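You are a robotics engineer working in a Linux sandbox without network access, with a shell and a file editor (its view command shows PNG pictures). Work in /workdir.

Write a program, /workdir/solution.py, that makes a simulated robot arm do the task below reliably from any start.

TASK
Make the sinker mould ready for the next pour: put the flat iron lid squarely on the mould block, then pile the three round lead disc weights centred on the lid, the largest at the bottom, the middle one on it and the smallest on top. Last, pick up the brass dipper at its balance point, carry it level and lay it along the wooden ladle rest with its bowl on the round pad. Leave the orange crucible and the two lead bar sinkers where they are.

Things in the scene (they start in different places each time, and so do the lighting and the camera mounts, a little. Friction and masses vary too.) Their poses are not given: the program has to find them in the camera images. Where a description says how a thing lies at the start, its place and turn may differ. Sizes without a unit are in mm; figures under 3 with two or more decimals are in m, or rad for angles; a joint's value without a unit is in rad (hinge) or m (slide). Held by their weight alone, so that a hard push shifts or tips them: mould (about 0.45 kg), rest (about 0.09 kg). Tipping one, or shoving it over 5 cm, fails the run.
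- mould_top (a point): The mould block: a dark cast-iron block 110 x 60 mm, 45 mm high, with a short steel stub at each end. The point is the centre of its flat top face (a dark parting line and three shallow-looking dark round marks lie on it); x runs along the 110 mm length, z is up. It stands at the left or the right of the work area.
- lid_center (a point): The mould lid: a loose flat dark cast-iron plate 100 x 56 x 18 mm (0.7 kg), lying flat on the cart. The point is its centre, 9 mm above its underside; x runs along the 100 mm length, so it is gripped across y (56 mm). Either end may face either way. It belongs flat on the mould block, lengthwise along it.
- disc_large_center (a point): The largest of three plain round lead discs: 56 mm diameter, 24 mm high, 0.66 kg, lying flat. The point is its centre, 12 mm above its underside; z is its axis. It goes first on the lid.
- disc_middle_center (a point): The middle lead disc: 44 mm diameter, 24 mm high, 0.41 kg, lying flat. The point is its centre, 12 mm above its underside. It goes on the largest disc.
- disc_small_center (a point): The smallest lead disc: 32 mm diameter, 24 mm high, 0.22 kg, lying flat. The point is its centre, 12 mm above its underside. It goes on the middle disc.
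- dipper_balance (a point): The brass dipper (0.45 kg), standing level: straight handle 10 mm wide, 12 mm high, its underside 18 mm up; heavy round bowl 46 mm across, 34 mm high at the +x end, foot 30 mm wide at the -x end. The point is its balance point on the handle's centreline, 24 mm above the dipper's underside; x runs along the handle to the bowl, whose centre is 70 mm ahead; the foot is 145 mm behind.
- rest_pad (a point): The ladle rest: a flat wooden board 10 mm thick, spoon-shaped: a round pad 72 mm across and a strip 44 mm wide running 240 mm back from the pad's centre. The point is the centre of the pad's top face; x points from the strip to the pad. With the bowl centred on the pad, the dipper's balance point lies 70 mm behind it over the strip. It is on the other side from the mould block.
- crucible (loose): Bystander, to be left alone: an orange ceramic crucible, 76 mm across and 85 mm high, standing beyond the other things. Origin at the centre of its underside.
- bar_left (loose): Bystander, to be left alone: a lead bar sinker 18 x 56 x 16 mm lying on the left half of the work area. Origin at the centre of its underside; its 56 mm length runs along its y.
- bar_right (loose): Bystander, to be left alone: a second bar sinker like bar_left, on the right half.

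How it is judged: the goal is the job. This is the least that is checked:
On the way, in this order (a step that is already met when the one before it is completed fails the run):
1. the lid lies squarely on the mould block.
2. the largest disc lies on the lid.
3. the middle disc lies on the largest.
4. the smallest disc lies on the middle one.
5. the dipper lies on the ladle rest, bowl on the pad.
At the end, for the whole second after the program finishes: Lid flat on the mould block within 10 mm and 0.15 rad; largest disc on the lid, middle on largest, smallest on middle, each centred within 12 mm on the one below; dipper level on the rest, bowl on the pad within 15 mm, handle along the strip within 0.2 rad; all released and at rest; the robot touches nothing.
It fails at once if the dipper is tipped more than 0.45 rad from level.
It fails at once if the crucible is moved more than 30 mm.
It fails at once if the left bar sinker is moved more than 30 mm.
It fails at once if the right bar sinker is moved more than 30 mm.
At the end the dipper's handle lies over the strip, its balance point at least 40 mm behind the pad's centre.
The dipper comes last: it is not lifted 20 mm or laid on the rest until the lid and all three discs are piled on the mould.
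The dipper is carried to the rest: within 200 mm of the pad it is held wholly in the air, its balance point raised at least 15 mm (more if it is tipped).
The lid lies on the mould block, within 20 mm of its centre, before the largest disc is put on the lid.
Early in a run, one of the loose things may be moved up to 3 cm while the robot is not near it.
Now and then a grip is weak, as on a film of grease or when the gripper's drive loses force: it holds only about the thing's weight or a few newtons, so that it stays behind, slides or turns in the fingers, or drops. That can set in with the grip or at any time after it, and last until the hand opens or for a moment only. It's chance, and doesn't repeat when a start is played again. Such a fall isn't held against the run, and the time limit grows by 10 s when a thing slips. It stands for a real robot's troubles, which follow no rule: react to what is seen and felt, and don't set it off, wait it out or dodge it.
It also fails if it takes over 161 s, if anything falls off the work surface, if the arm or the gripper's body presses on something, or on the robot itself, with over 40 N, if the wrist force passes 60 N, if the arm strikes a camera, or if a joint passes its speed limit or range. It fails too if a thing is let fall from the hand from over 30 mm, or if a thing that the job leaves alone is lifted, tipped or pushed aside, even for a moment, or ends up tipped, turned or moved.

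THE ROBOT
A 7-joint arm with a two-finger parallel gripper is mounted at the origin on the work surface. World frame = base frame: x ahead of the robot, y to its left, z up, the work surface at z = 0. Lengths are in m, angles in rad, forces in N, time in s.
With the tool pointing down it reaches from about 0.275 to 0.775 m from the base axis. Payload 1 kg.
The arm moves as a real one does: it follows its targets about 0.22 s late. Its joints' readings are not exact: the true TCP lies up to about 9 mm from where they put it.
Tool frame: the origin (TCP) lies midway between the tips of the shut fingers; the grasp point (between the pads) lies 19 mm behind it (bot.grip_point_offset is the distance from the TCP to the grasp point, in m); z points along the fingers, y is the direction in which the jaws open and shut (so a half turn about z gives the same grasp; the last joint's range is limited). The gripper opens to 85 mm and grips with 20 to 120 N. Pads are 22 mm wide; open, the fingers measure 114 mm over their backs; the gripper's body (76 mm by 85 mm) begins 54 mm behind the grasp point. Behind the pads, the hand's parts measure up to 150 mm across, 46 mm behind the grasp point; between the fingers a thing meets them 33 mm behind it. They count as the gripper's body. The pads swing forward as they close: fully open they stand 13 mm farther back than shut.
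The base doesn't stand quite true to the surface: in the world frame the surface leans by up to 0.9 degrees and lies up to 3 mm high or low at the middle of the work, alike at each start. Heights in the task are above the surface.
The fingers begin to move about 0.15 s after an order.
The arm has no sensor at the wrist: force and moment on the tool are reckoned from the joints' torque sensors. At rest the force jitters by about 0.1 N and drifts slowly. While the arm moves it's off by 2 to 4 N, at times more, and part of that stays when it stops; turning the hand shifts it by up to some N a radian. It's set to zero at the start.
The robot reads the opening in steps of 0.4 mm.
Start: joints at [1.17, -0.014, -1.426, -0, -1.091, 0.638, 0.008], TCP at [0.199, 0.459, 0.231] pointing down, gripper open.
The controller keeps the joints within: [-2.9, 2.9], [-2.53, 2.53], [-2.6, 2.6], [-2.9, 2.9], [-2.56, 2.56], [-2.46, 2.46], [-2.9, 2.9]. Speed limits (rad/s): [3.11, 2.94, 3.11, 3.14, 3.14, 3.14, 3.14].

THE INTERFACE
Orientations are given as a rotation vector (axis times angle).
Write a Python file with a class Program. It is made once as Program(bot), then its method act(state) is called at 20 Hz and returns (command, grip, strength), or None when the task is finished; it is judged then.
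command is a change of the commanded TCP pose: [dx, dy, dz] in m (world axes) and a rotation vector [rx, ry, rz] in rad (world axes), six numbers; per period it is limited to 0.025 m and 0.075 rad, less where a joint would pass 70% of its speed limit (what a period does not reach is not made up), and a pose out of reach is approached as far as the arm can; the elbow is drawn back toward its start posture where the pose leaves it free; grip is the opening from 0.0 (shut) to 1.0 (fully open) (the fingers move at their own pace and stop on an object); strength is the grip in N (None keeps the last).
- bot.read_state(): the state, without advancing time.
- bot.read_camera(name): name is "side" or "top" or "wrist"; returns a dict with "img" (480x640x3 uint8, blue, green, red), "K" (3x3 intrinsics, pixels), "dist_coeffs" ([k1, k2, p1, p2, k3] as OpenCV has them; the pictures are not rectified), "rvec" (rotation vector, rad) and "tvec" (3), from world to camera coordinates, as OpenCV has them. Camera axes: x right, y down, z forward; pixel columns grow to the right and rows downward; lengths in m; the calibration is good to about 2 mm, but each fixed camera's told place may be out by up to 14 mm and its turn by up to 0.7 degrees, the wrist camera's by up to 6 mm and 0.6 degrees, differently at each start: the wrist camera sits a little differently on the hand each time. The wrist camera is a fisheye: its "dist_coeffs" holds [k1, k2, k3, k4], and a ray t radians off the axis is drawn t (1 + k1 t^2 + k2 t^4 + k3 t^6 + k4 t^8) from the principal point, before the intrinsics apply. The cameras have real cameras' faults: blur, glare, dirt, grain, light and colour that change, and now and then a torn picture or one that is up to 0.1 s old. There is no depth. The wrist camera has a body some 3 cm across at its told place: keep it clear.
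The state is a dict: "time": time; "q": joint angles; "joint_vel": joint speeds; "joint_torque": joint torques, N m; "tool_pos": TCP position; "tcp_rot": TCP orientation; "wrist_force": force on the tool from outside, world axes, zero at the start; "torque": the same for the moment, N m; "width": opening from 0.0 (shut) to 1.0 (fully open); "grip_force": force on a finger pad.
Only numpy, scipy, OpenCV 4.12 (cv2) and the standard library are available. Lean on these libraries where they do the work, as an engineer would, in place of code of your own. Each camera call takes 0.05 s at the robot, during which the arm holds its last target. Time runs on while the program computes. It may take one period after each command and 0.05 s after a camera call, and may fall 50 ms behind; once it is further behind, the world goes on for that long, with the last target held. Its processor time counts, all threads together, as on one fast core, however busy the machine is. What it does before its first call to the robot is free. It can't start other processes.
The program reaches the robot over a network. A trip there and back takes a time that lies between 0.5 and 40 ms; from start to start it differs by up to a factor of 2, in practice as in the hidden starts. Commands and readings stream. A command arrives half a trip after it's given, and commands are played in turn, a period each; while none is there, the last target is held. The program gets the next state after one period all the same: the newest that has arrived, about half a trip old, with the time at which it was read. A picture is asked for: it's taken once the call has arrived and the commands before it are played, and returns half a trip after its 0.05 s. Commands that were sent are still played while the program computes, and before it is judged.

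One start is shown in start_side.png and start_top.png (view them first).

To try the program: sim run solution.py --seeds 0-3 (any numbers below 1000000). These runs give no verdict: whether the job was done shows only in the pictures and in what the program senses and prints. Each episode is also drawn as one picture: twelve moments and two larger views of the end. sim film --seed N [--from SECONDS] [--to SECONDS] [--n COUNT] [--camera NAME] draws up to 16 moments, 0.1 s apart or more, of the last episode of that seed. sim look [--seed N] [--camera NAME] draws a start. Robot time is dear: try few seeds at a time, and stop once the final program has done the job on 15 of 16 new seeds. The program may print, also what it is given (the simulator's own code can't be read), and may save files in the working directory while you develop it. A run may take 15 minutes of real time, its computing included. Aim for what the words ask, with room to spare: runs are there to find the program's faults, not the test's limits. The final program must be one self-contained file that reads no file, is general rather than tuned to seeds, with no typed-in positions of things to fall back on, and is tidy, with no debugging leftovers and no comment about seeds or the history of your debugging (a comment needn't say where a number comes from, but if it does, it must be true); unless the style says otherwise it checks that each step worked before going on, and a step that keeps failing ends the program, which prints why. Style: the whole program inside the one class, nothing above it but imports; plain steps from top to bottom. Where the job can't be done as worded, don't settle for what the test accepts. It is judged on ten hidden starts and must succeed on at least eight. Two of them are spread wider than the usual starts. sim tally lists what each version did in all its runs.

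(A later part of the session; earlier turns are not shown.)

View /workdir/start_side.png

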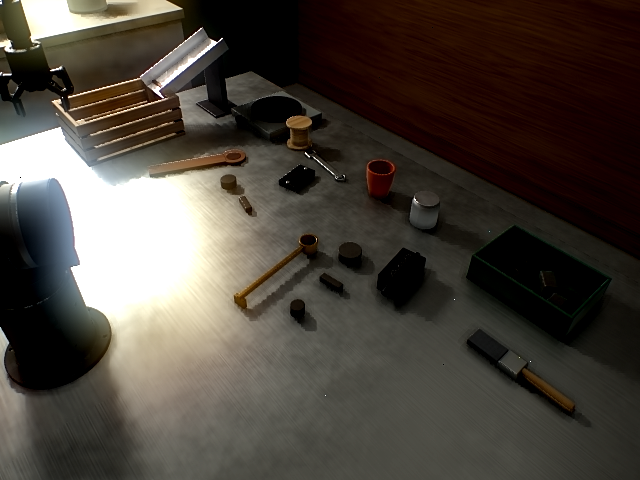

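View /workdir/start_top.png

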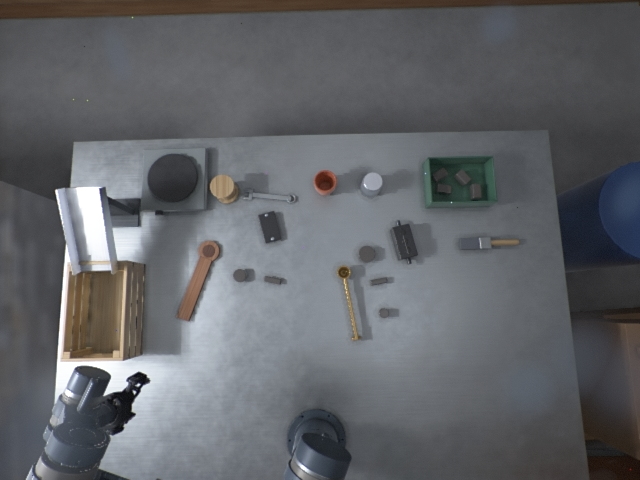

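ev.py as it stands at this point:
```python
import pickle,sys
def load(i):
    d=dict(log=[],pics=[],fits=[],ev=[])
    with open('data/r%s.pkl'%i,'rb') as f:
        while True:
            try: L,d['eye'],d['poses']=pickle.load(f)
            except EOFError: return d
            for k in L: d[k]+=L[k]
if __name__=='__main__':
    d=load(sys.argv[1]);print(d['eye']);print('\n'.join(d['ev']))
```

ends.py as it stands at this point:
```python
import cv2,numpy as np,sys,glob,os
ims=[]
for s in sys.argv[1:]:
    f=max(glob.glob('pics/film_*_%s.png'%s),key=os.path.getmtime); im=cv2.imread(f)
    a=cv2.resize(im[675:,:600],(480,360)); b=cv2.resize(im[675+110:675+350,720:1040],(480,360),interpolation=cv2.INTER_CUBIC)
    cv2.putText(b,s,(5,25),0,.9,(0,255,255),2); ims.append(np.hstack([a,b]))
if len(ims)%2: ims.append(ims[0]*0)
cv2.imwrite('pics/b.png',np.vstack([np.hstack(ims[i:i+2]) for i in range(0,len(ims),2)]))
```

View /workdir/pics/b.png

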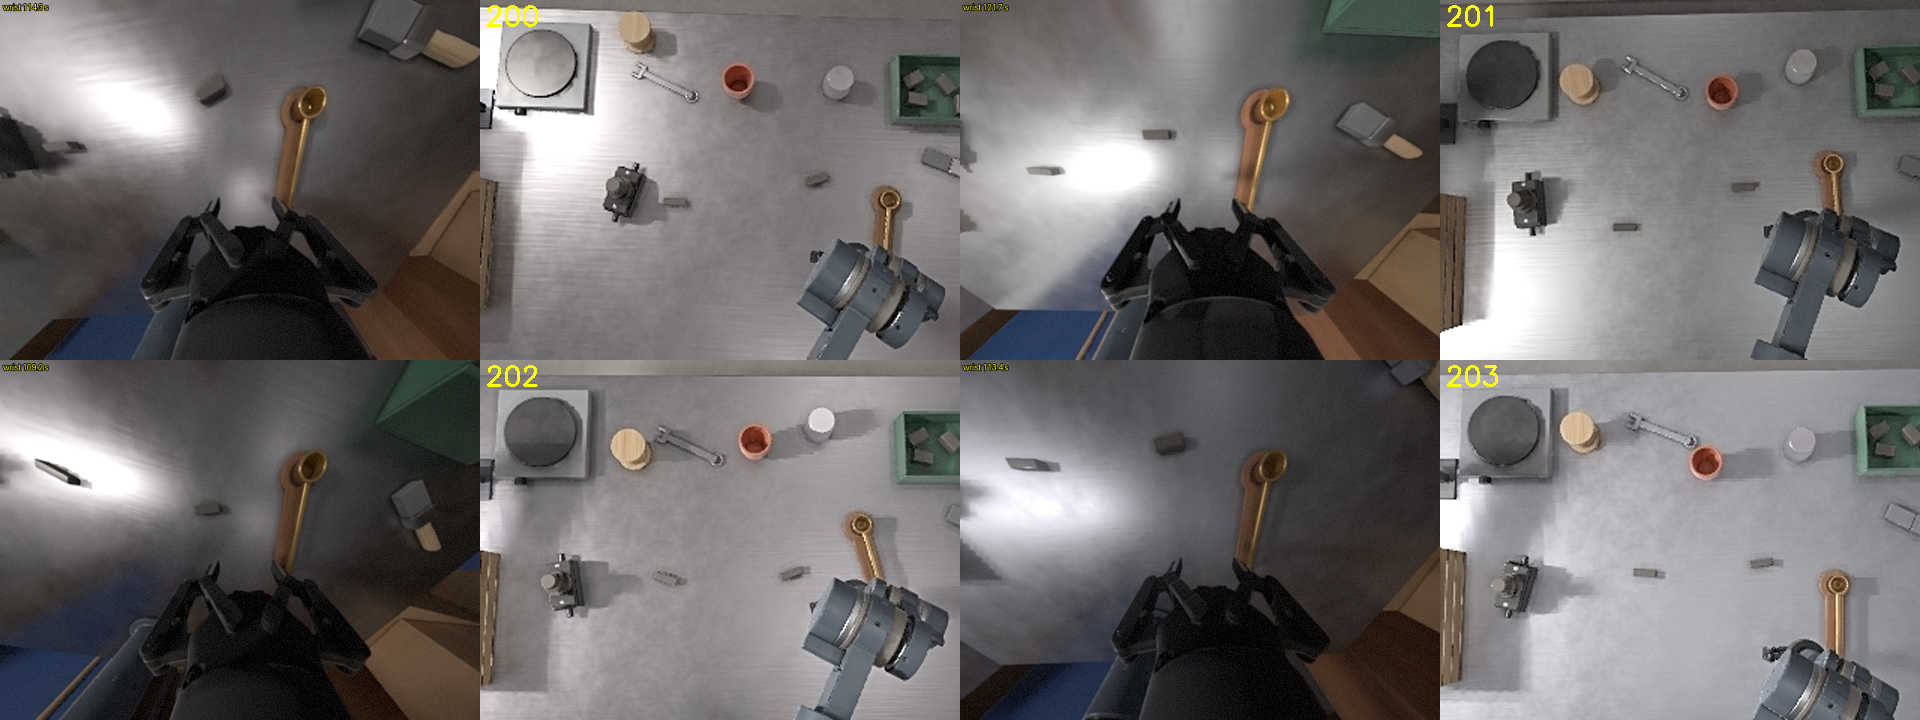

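```bash
cd /workdir && cat > tr2.py <<'E'
from ev import *
import numpy as np
np.set_printoptions(precision=4,suppress=True,linewidth=150)
for i in sys.argv[1:]:
    d=load(i); print('==',i)
    last=None;rows=[]
    for e in d['ev']:
        p=e.split()
        if p[1] in('fit','locate') and p[2] in('lid','mould') and float(p[0])>10:
            key=(p[0],p[2])
            if key!=last or p[1]=='locate': print(e[:140])
            last=key
        if 'PLACED' in e and 'True' in e: print(e)
E
python3 tr2.py 200 201 202 203; cat show.py
```

```text
== 200
19.46 fit lid [7] [0.6746 0.1447 0.0045 1.2669] d [-0.0025 -0.002  -0.      0.0153] 0.6
19.46 locate lid [7] [0.6746 0.1447 0.0045 1.2673] 0.59 [0.18, 0.17, 0.12]
19.46 fit mould [7] [ 0.5523  0.2432  0.0043 -0.3189] d [-0.0043 -0.0012 -0.      0.0007] 0.59
19.46 locate mould [7] [0.56   0.2262 0.0043 0.1442] 0.26 [0.18, 0.17, 0.15]
21.02 fit lid [7, 8] [0.6749 0.1446 0.0041 1.2668] d [ 0.0003 -0.0001 -0.0004 -0.0001] 0.63
28.28 fit mould [9] [ 0.558   0.2446  0.0043 -0.3107] d [0.0057 0.0014 0.     0.0082] 0.57
28.28 locate mould [9] [ 0.558   0.2446  0.0043 -0.3105] 0.57 [0.14, 0.12]
35.91 fit lid [10, 11] [ 0.5578  0.2445  0.0488 -0.3084] d [-0.0004 -0.0004 -0.0016  0.0023] 0.6
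35.91 locate lid [10, 11] [ 0.5578  0.2445  0.0488 -0.3085] 0.6 [0.28, 0.26, 0.25]
35.91 PLACED lid True [-0.0002 -0.0001 -0.0005  0.0023]
47.96 fit lid [14] [ 0.5604  0.2457  0.0489 -0.3112] d [ 0.0026  0.0011  0.0001 -0.0027] 0.66
55.02 PLACED large True [0.0013 0.0037 0.0001 0.3117]
65.53 fit lid [19] [ 0.5604  0.2458  0.049  -0.312 ] d [ 0.      0.0001  0.0001 -0.0008] 0.6
72.60 PLACED middle True [ 0.0017  0.0037 -0.      0.312 ]
84.47 fit lid [24] [ 0.5608  0.2457  0.049  -0.3097] d [ 0.0003 -0.      0.      0.0022] 0.69
91.34 PLACED small True [-0.0001  0.0011  0.0005 -0.8745]
113.01 PLACED dipper True [0.     0.     0.0001 0.0016]
== 201
17.41 fit lid [6] [ 0.3946  0.1706  0.0014 -0.1796] d [-0.0002  0.0012  0.      0.0018] 0.69
18.97 fit lid [6, 7] [ 0.3946  0.171   0.0028 -0.1762] d [-0.      0.0004  0.0014  0.0034] 0.65
25.57 fit mould [8] [0.555  0.3972 0.003  0.0797] d [-0.0007  0.0022  0.     -0.0097] 0.7
32.73 fit lid [9, 10] [0.5563 0.3962 0.049  0.0841] d [ 0.0012 -0.0012 -0.0024  0.0043] 0.7
32.73 PLACED lid True [ 0.0013 -0.001   0.001   0.0043]
44.91 fit lid [13] [0.5562 0.3963 0.0491 0.0756] d [-0.0001  0.      0.0001 -0.0084] 0.62
51.42 PLACED large True [ 0.0004 -0.      0.0005  0.0006]
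62.09 fit lid [18] [0.5558 0.3962 0.0492 0.074 ] d [-0.0003 -0.0001  0.0001 -0.0016] 0.57
62.09 locate lid [18] [0.5558 0.3962 0.0492 0.074 ] 0.57 [0.26, 0.25, 0.23]
69.12 PLACED middle True [-0.0009  0.0001  0.0007  0.0008]
91.80 fit lid [25] [0.5561 0.3959 0.0492 0.0762] d [ 0.0003 -0.0002  0.0001  0.0022] 0.62
98.77 PLACED small True [-0.0008 -0.0001  0.0006 -0.0001]
120.38 PLACED dipper True [-0.0003 -0.0005  0.0007 -0.0151]
== 202
13.64 fit lid [5] [ 0.6907 -0.124   0.004   1.3737] d [ 0.0006  0.0007 -0.      0.0076] 0.51
13.64 locate lid [5] [ 0.6907 -0.124   0.004   1.3742] 0.5 [0.29, 0.15, 0.15]
15.01 fit lid [5, 6] [ 0.6908 -0.1231  0.0011  1.3678] d [ 0.      0.0009 -0.0029 -0.0059] 0.56
23.01 fit mould [7] [0.5008 0.3939 0.0075 0.1728] d [-0.0012  0.004  -0.     -0.0036] 0.52
23.01 locate mould [7] [0.5008 0.3938 0.0075 0.1723] 0.53 [0.4, 0.27, 0.25]
30.78 fit lid [8, 9] [0.5022 0.3928 0.0514 0.1756] d [ 0.0009 -0.0015 -0.0012  0.0028] 0.49
30.78 locate lid [8, 9] [0.5022 0.3925 0.0516 0.1781] 0.49 [0.32, 0.29]
30.78 PLACED lid True [ 0.0008 -0.0016 -0.0014  0.0005]
40.88 fit lid [12] [0.5038 0.3939 0.0511 0.174 ] d [ 0.0022  0.0016 -0.      0.0007] 0.61
47.48 PLACED large True [-0.0013  0.0018  0.0008  0.0009]
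57.61 fit lid [17] [0.5034 0.3946 0.0511 0.1645] d [-0.0003  0.0007  0.     -0.0095] 0.51
57.61 locate lid [17] [0.5034 0.3946 0.0511 0.1646] 0.51 [0.29, 0.23, 0.21]
64.75 PLACED middle True [-0.0006  0.0019  0.0005  0.0002]
77.98 fit lid [22] [0.5039 0.3941 0.0511 0.1733] d [ 0.0004 -0.0004  0.      0.0088] 0.54
77.98 locate lid [22] [0.4853 0.389  0.0511 0.1022] 0.4 [0.32, 0.24, 0.23]
85.50 PLACED small True [ 0.0009  0.0018  0.0005 -0.4995]
107.76 PLACED dipper True [-0.     -0.0001  0.0008 -0.0014]
== 203
14.45 fit lid [5] [ 0.4265  0.2353  0.0067 -0.8451] d [ 0.0008  0.0027 -0.     -0.0124] 0.53
14.45 locate lid [5] [ 0.4266  0.2354  0.0067 -0.8452] 0.53 [0.14, 0.11]
15.93 fit lid [5, 6] [ 0.4263  0.2359  0.0051 -0.846 ] d [-0.0003  0.0006 -0.0017 -0.0009] 0.46
22.69 fit mould [7] [ 0.4918  0.4283  0.0082 -0.2658] d [-0.0016  0.0035 -0.0001 -0.0015] 0.53
22.69 locate mould [7] [ 0.4918  0.4283  0.0082 -0.2659] 0.54 [0.29, 0.29, 0.27]
30.44 fit lid [8, 9] [ 0.4912  0.4281  0.0515 -0.2566] d [-0.0008 -0.0003 -0.0014  0.0092] 0.47
30.44 locate lid [8, 9] [ 0.4913  0.4281  0.0516 -0.2557] 0.46 [0.36, 0.3, 0.25]
30.44 PLACED lid True [-0.0006 -0.0002 -0.0017  0.0092]
43.95 fit lid [12] [ 0.4928  0.4273  0.0515 -0.2424] d [ 0.0016 -0.0008 -0.      0.0141] 0.5
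43.95 locate lid [12] [ 0.4928  0.4273  0.0515 -0.2424] 0.5 [0.22, 0.22, 0.2]
51.13 PLACED large True [0.0013 0.0023 0.0007 0.0004]
63.78 fit lid [17] [ 0.493   0.4283  0.0515 -0.254 ] d [ 0.0002  0.001   0.     -0.0116] 0.42
63.78 locate lid [17] [ 0.493   0.4283  0.0515 -0.254 ] 0.43 [0.28, 0.27, 0.22]
70.77 PLACED middle True [ 0.0009  0.0029  0.0004 -1.1239]
82.32 fit lid [22] [ 0.4933  0.4281  0.0515 -0.2505] d [ 0.0003 -0.0002  0.      0.0035] 0.54
82.32 locate lid [22] [ 0.4923  0.4228  0.0515 -0.1212] 0.42 [0.27, 0.21, 0.2]
89.60 PLACED small True [0.0004 0.0031 0.0005 0.0005]
112.12 PLACED dipper True [ 0.0001  0.0015  0.0001 -0.0144]
from t import *
from ev import load
import sys
ims=[];D={}
for a in sys.argv[1:]:
    s,k=a.split(':');k=int(k)
    d=D[s]=D.get(s) or load(s); P=Program(None); P.eye_shift=d['eye']
    sh,st=d['pics'][k]; v=P.make_view(sh,st); g=(255*(sh['img']/255.)**.7).astype(np.uint8)
    fs=[f for f in d['fits'] if k in f[1] and f[4] is not None] or [f for f in d['fits'] if k in f[1]]
    u=np.clip(P.project(v,fs[0][2][None,:3]+[0,0,.02])[0].astype(int),(120,120),(520,360))
    im=draw(P,v,g,{f[0]:f[2] for f in fs[::-1]},2)[2*u[1]-240:2*u[1]+240,2*u[0]-240:2*u[0]+240]
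    cv2.putText(im,a,(5,20),0,.7,(0,255,255)); ims.append(im)
while len(ims)%4: ims.append(ims[0]*0)
cv2.imwrite('pics/a.png',np.vstack([np.hstack(ims[i:i+4]) for i in range(0,len(ims),4)]))
```

```bash
cd /workdir && cat > fin.sh <<'E'
#!/bin/bash
for i in "$@"; do sim run solution.py --seeds $i > data/out_$i.txt & done; wait
for i in "$@"; do grep -v -E "printed|1 run|drawn" data/out_$i.txt; done
python3 ends.py "$@"
E
chmod +x fin.sh; md5sum solution.py; ./fin.sh 204 205 206 207
```

View /workdir/pics/b.png

```text
42af49dc94f7aa3ca926c9c9cd611d1e  solution.py
seed 204: ran (107.77 s, 2.86 s of it while the program computed)
  peaks (forces smoothed over 0.04 s; joint_speed as a share of its limit): {'wrist_N': 28.31, 'joint_speed': 0.56}
    106.5 s: done
seed 205: ran (116.92 s, 3.65 s of it while the program computed)
  peaks (forces smoothed over 0.04 s; joint_speed as a share of its limit): {'wrist_N': 27.7, 'joint_speed': 0.35}
    115.6 s: done
seed 206: ran (107.7 s, 4.08 s of it while the program computed)
  peaks (forces smoothed over 0.04 s; joint_speed as a share of its limit): {'wrist_N': 25.98, 'joint_speed': 0.49}
    106.3 s: done
seed 207: ran (111.39 s, 3.44 s of it while the program computed)
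  peaks (forces smoothed over 0.04 s; joint_speed as a share of its limit): {'wrist_N': 30.91, 'joint_speed': 0.35}
    110.1 s: done
```

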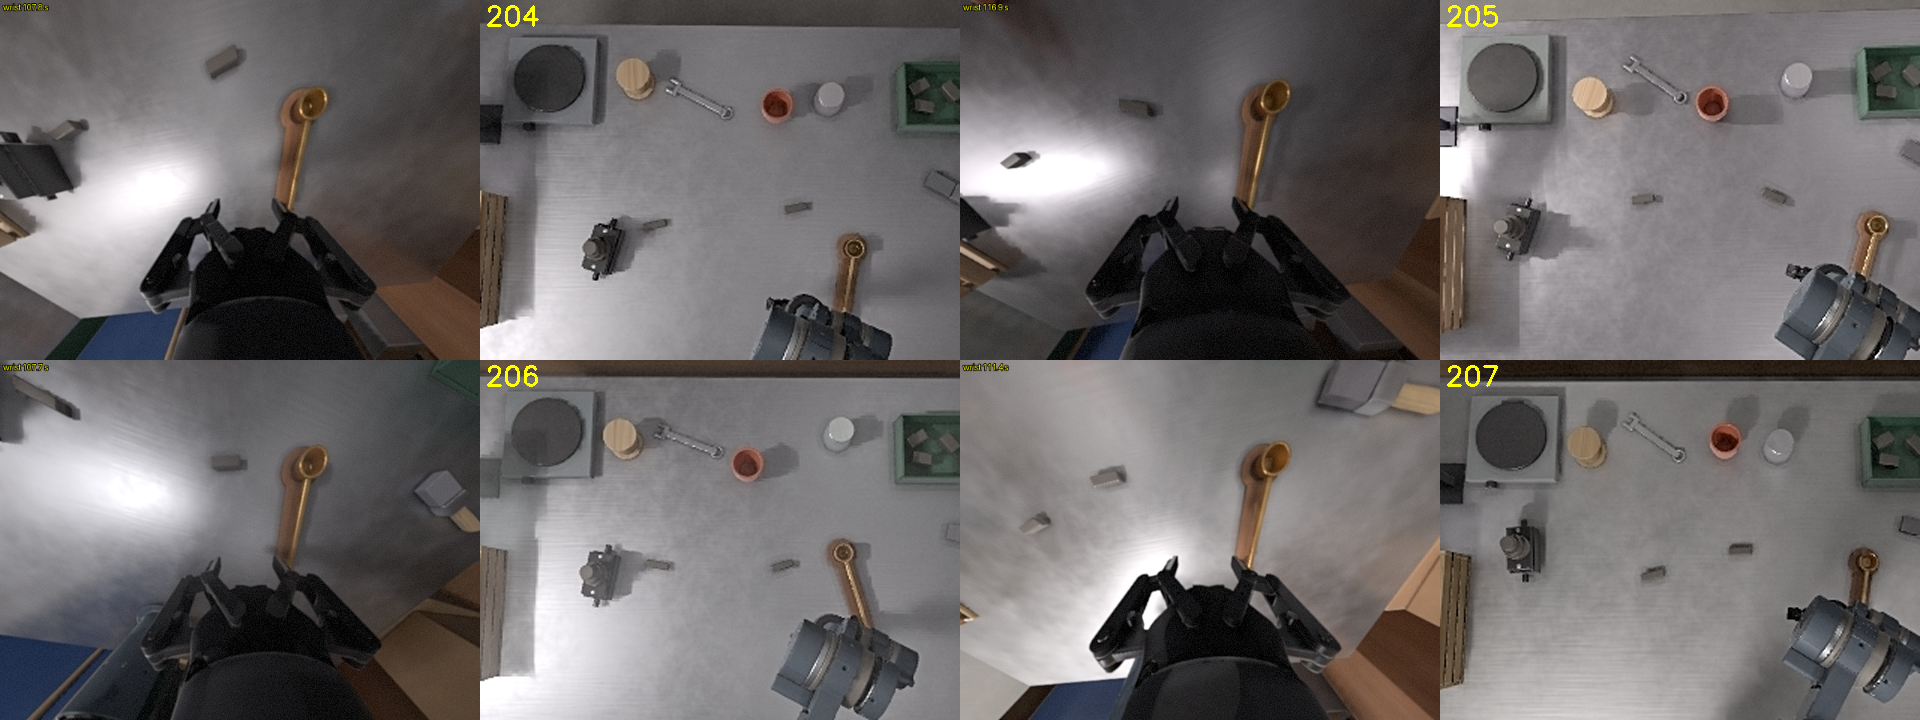

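```bash
cd /workdir && ./fin.sh 208 209 210 211
```

View /workdir/pics/b.png

```text
seed 208: ran (139.4 s, 3.52 s of it while the program computed)
  peaks (forces smoothed over 0.04 s; joint_speed as a share of its limit): {'wrist_N': 27.8, 'joint_speed': 0.45}
    61.9 s: the middle slipped from the fingers
    74.4 s: the middle slipped from the fingers
    138.1 s: done
seed 209: ran (137.1 s, 3.78 s of it while the program computed)
  peaks (forces smoothed over 0.04 s; joint_speed as a share of its limit): {'wrist_N': 27.44, 'joint_speed': 0.3}
    57.9 s: the middle slipped from the fingers
    89.5 s: the small slipped from the fingers
    135.7 s: done
seed 210: ran (112.22 s, 3.32 s of it while the program computed)
  peaks (forces smoothed over 0.04 s; joint_speed as a share of its limit): {'wrist_N': 25.09, 'joint_speed': 0.36}
    110.9 s: done
seed 211: ran (123.52 s, 2.79 s of it while the program computed)
  peaks (forces smoothed over 0.04 s; joint_speed as a share of its limit): {'wrist_N': 30.09, 'joint_speed': 0.34}
    19.7 s: the lid slipped from the fingers
    122.2 s: done
```

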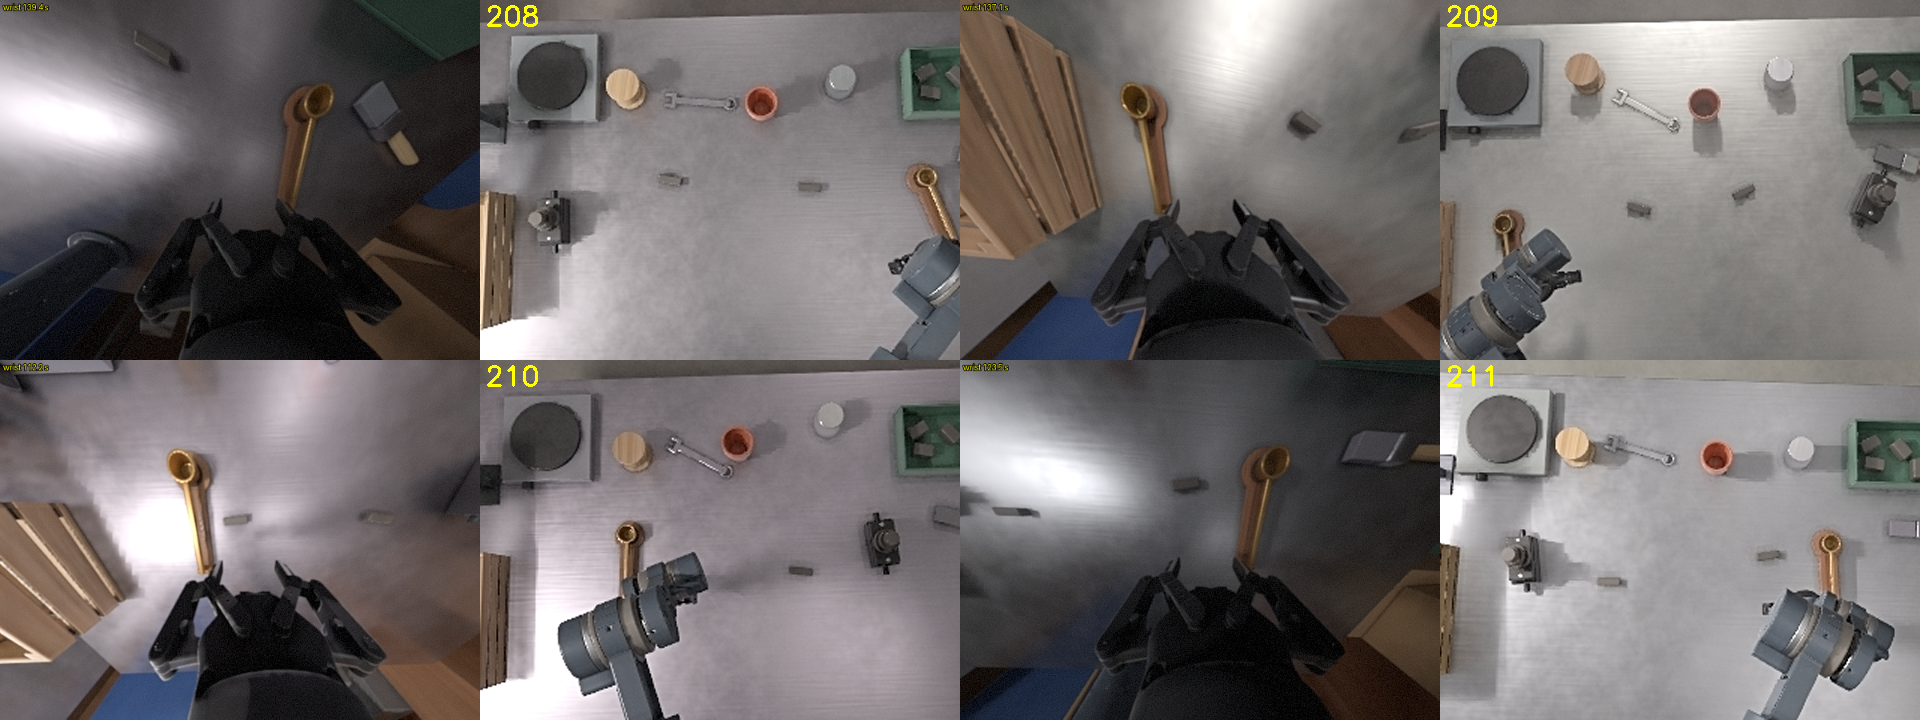

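```bash
cd /workdir && ./fin.sh 212 213 214 215; sim tally | tail -4
```

View /workdir/pics/b.png

```text
seed 212: ran (113.12 s, 3.49 s of it while the program computed)
  peaks (forces smoothed over 0.04 s; joint_speed as a share of its limit): {'wrist_N': 28.88, 'joint_speed': 0.49}
    111.8 s: done
seed 213: ran (113.15 s, 3.27 s of it while the program computed)
  peaks (forces smoothed over 0.04 s; joint_speed as a share of its limit): {'wrist_N': 27.53, 'joint_speed': 0.5}
    111.8 s: done
seed 214: ran (112.03 s, 4.5 s of it while the program computed)
  peaks (forces smoothed over 0.04 s; joint_speed as a share of its limit): {'wrist_N': 27.22, 'joint_speed': 0.41}
    110.7 s: done
seed 215: ran (123.57 s, 3.24 s of it while the program computed)
  peaks (forces smoothed over 0.04 s; joint_speed as a share of its limit): {'wrist_N': 25.95, 'joint_speed': 0.48}
    20.6 s: the lid slipped from the fingers
    122.2 s: done
version 14, dbg.py: 3 runs, on seeds 106-108; peak wrist force 28 N, highest fall 0 mm, largest shift of a thing to be left alone 0 mm
version 15, dbg2.py: 1 runs, on seeds 105; peak wrist force 22 N, highest fall 11 mm, largest shift of a thing to be left alone 0 mm
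version 16, dbg.py: 4 runs, on seeds 200-203; peak wrist force 29 N, highest fall 0 mm, largest shift of a thing to be left alone 0 mm
version 17, solution.py as it stands: 12 runs, on seeds 204-215; peak wrist force 31 N, highest fall 1 mm, largest shift of a thing to be left alone 0 mm
```

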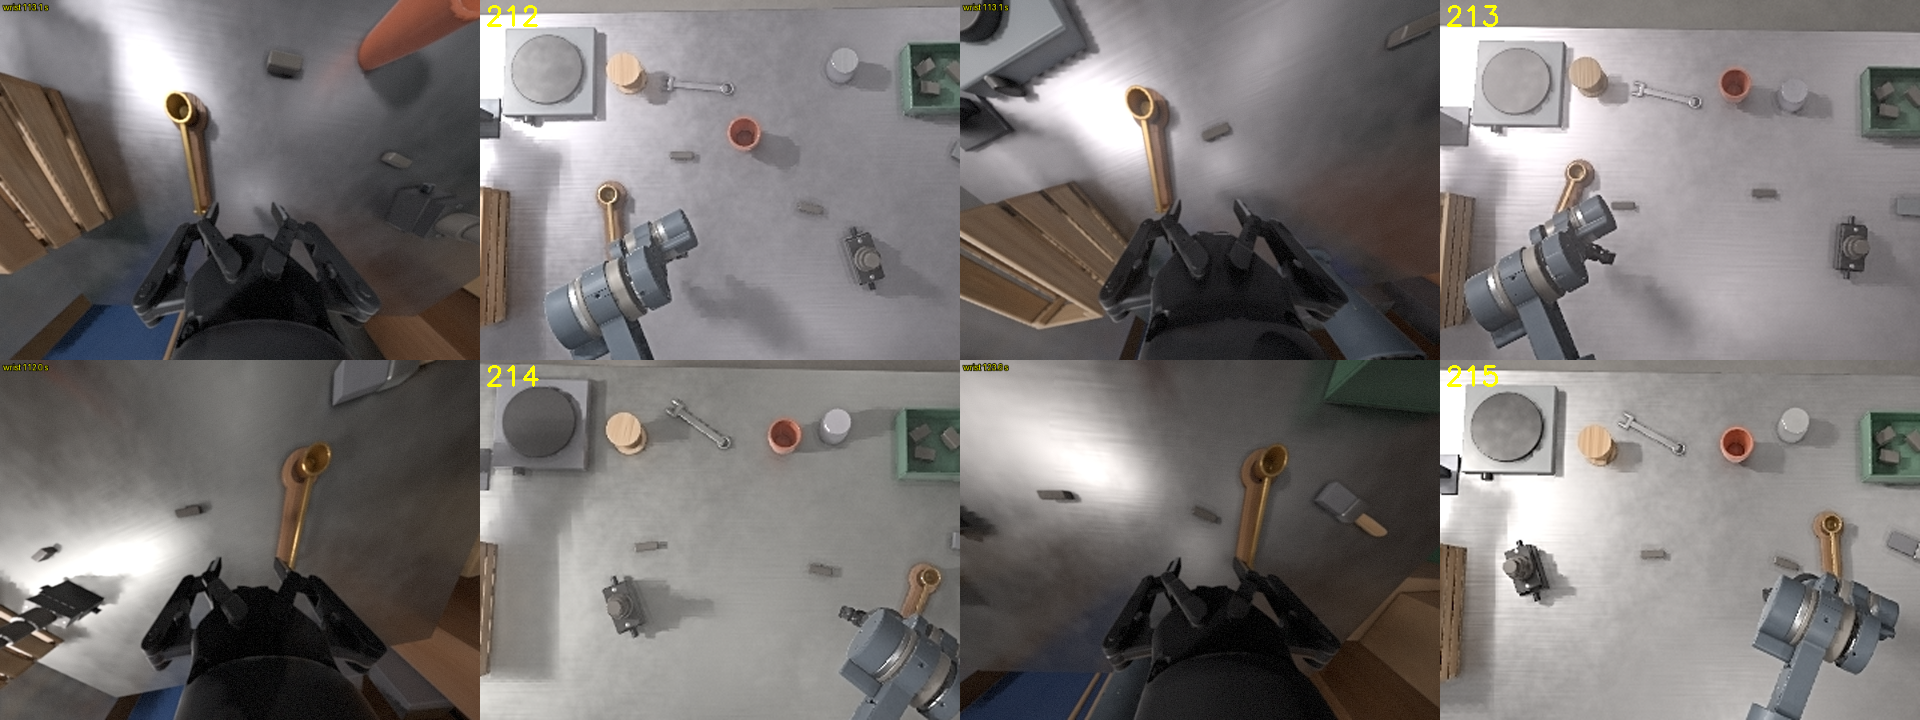

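```bash
cd /workdir && sim film --seed 209 --from 122 --to 137 --n 6 --camera side; sim film --seed 212 --from 97 --to 113 --n 6 --camera side; md5sum solution.py; grep -n -i -E "seed|debug|open\(|print\(" solution.py
```

```text
picture: /workdir/pics/part_8_209.png
picture: /workdir/pics/part_9_212.png
42af49dc94f7aa3ca926c9c9cd611d1e  solution.py
89:        print(f"{self.state['time']:.1f} s: {text}")
359:        return min(self.gap("dipper", dipper, self.footprint("lid", lid)).min(), max(grasps))
365:        before = np.array([gap(self.footprint("dipper", pose)).min() for gap, _ in obstacles])
368:            prints = np.array([self.footprint("dipper", pose + share * change) for share in (.5, 1.)])
459:            points = np.vstack([points, self.footprint(name, [*self.held.offset, self.held.turn])])
537:    def footprint(self, name, pose):
755:        inner = .6 * self.footprint(name, pose) + .4 * pose[:3]
```

View /workdir/pics/part_8_209.png

View /workdir/pics/part_9_212.png

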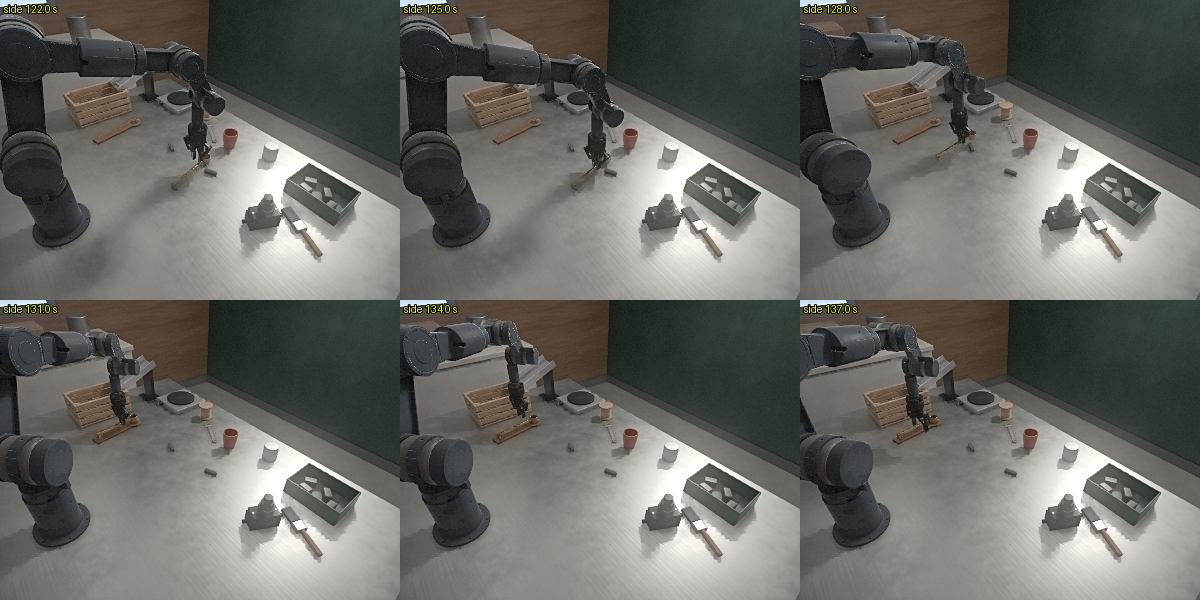

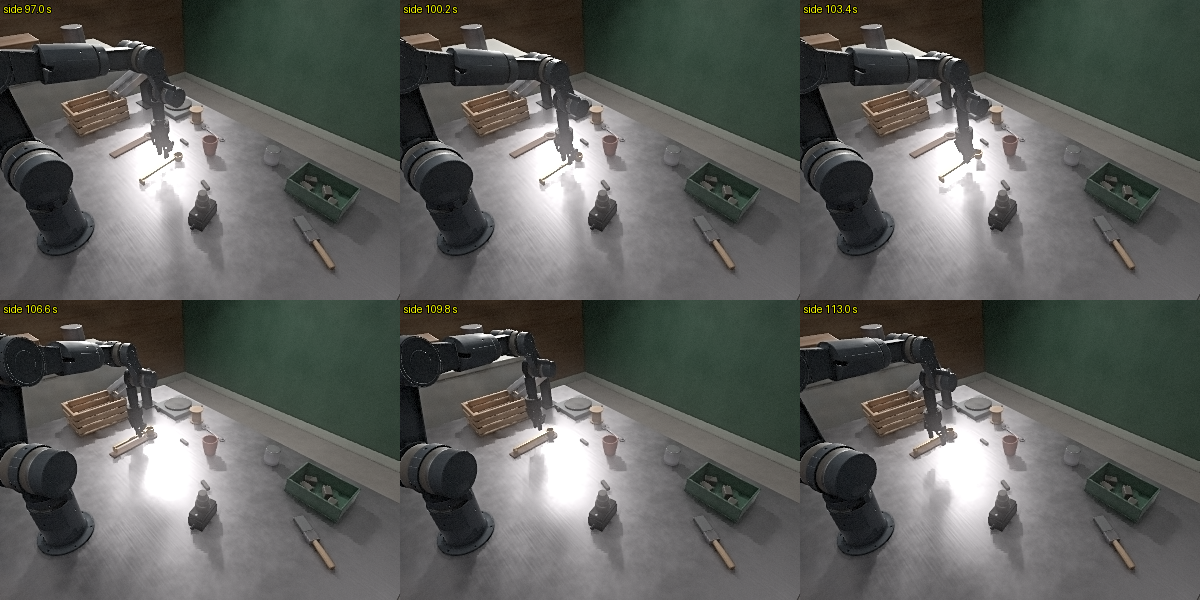

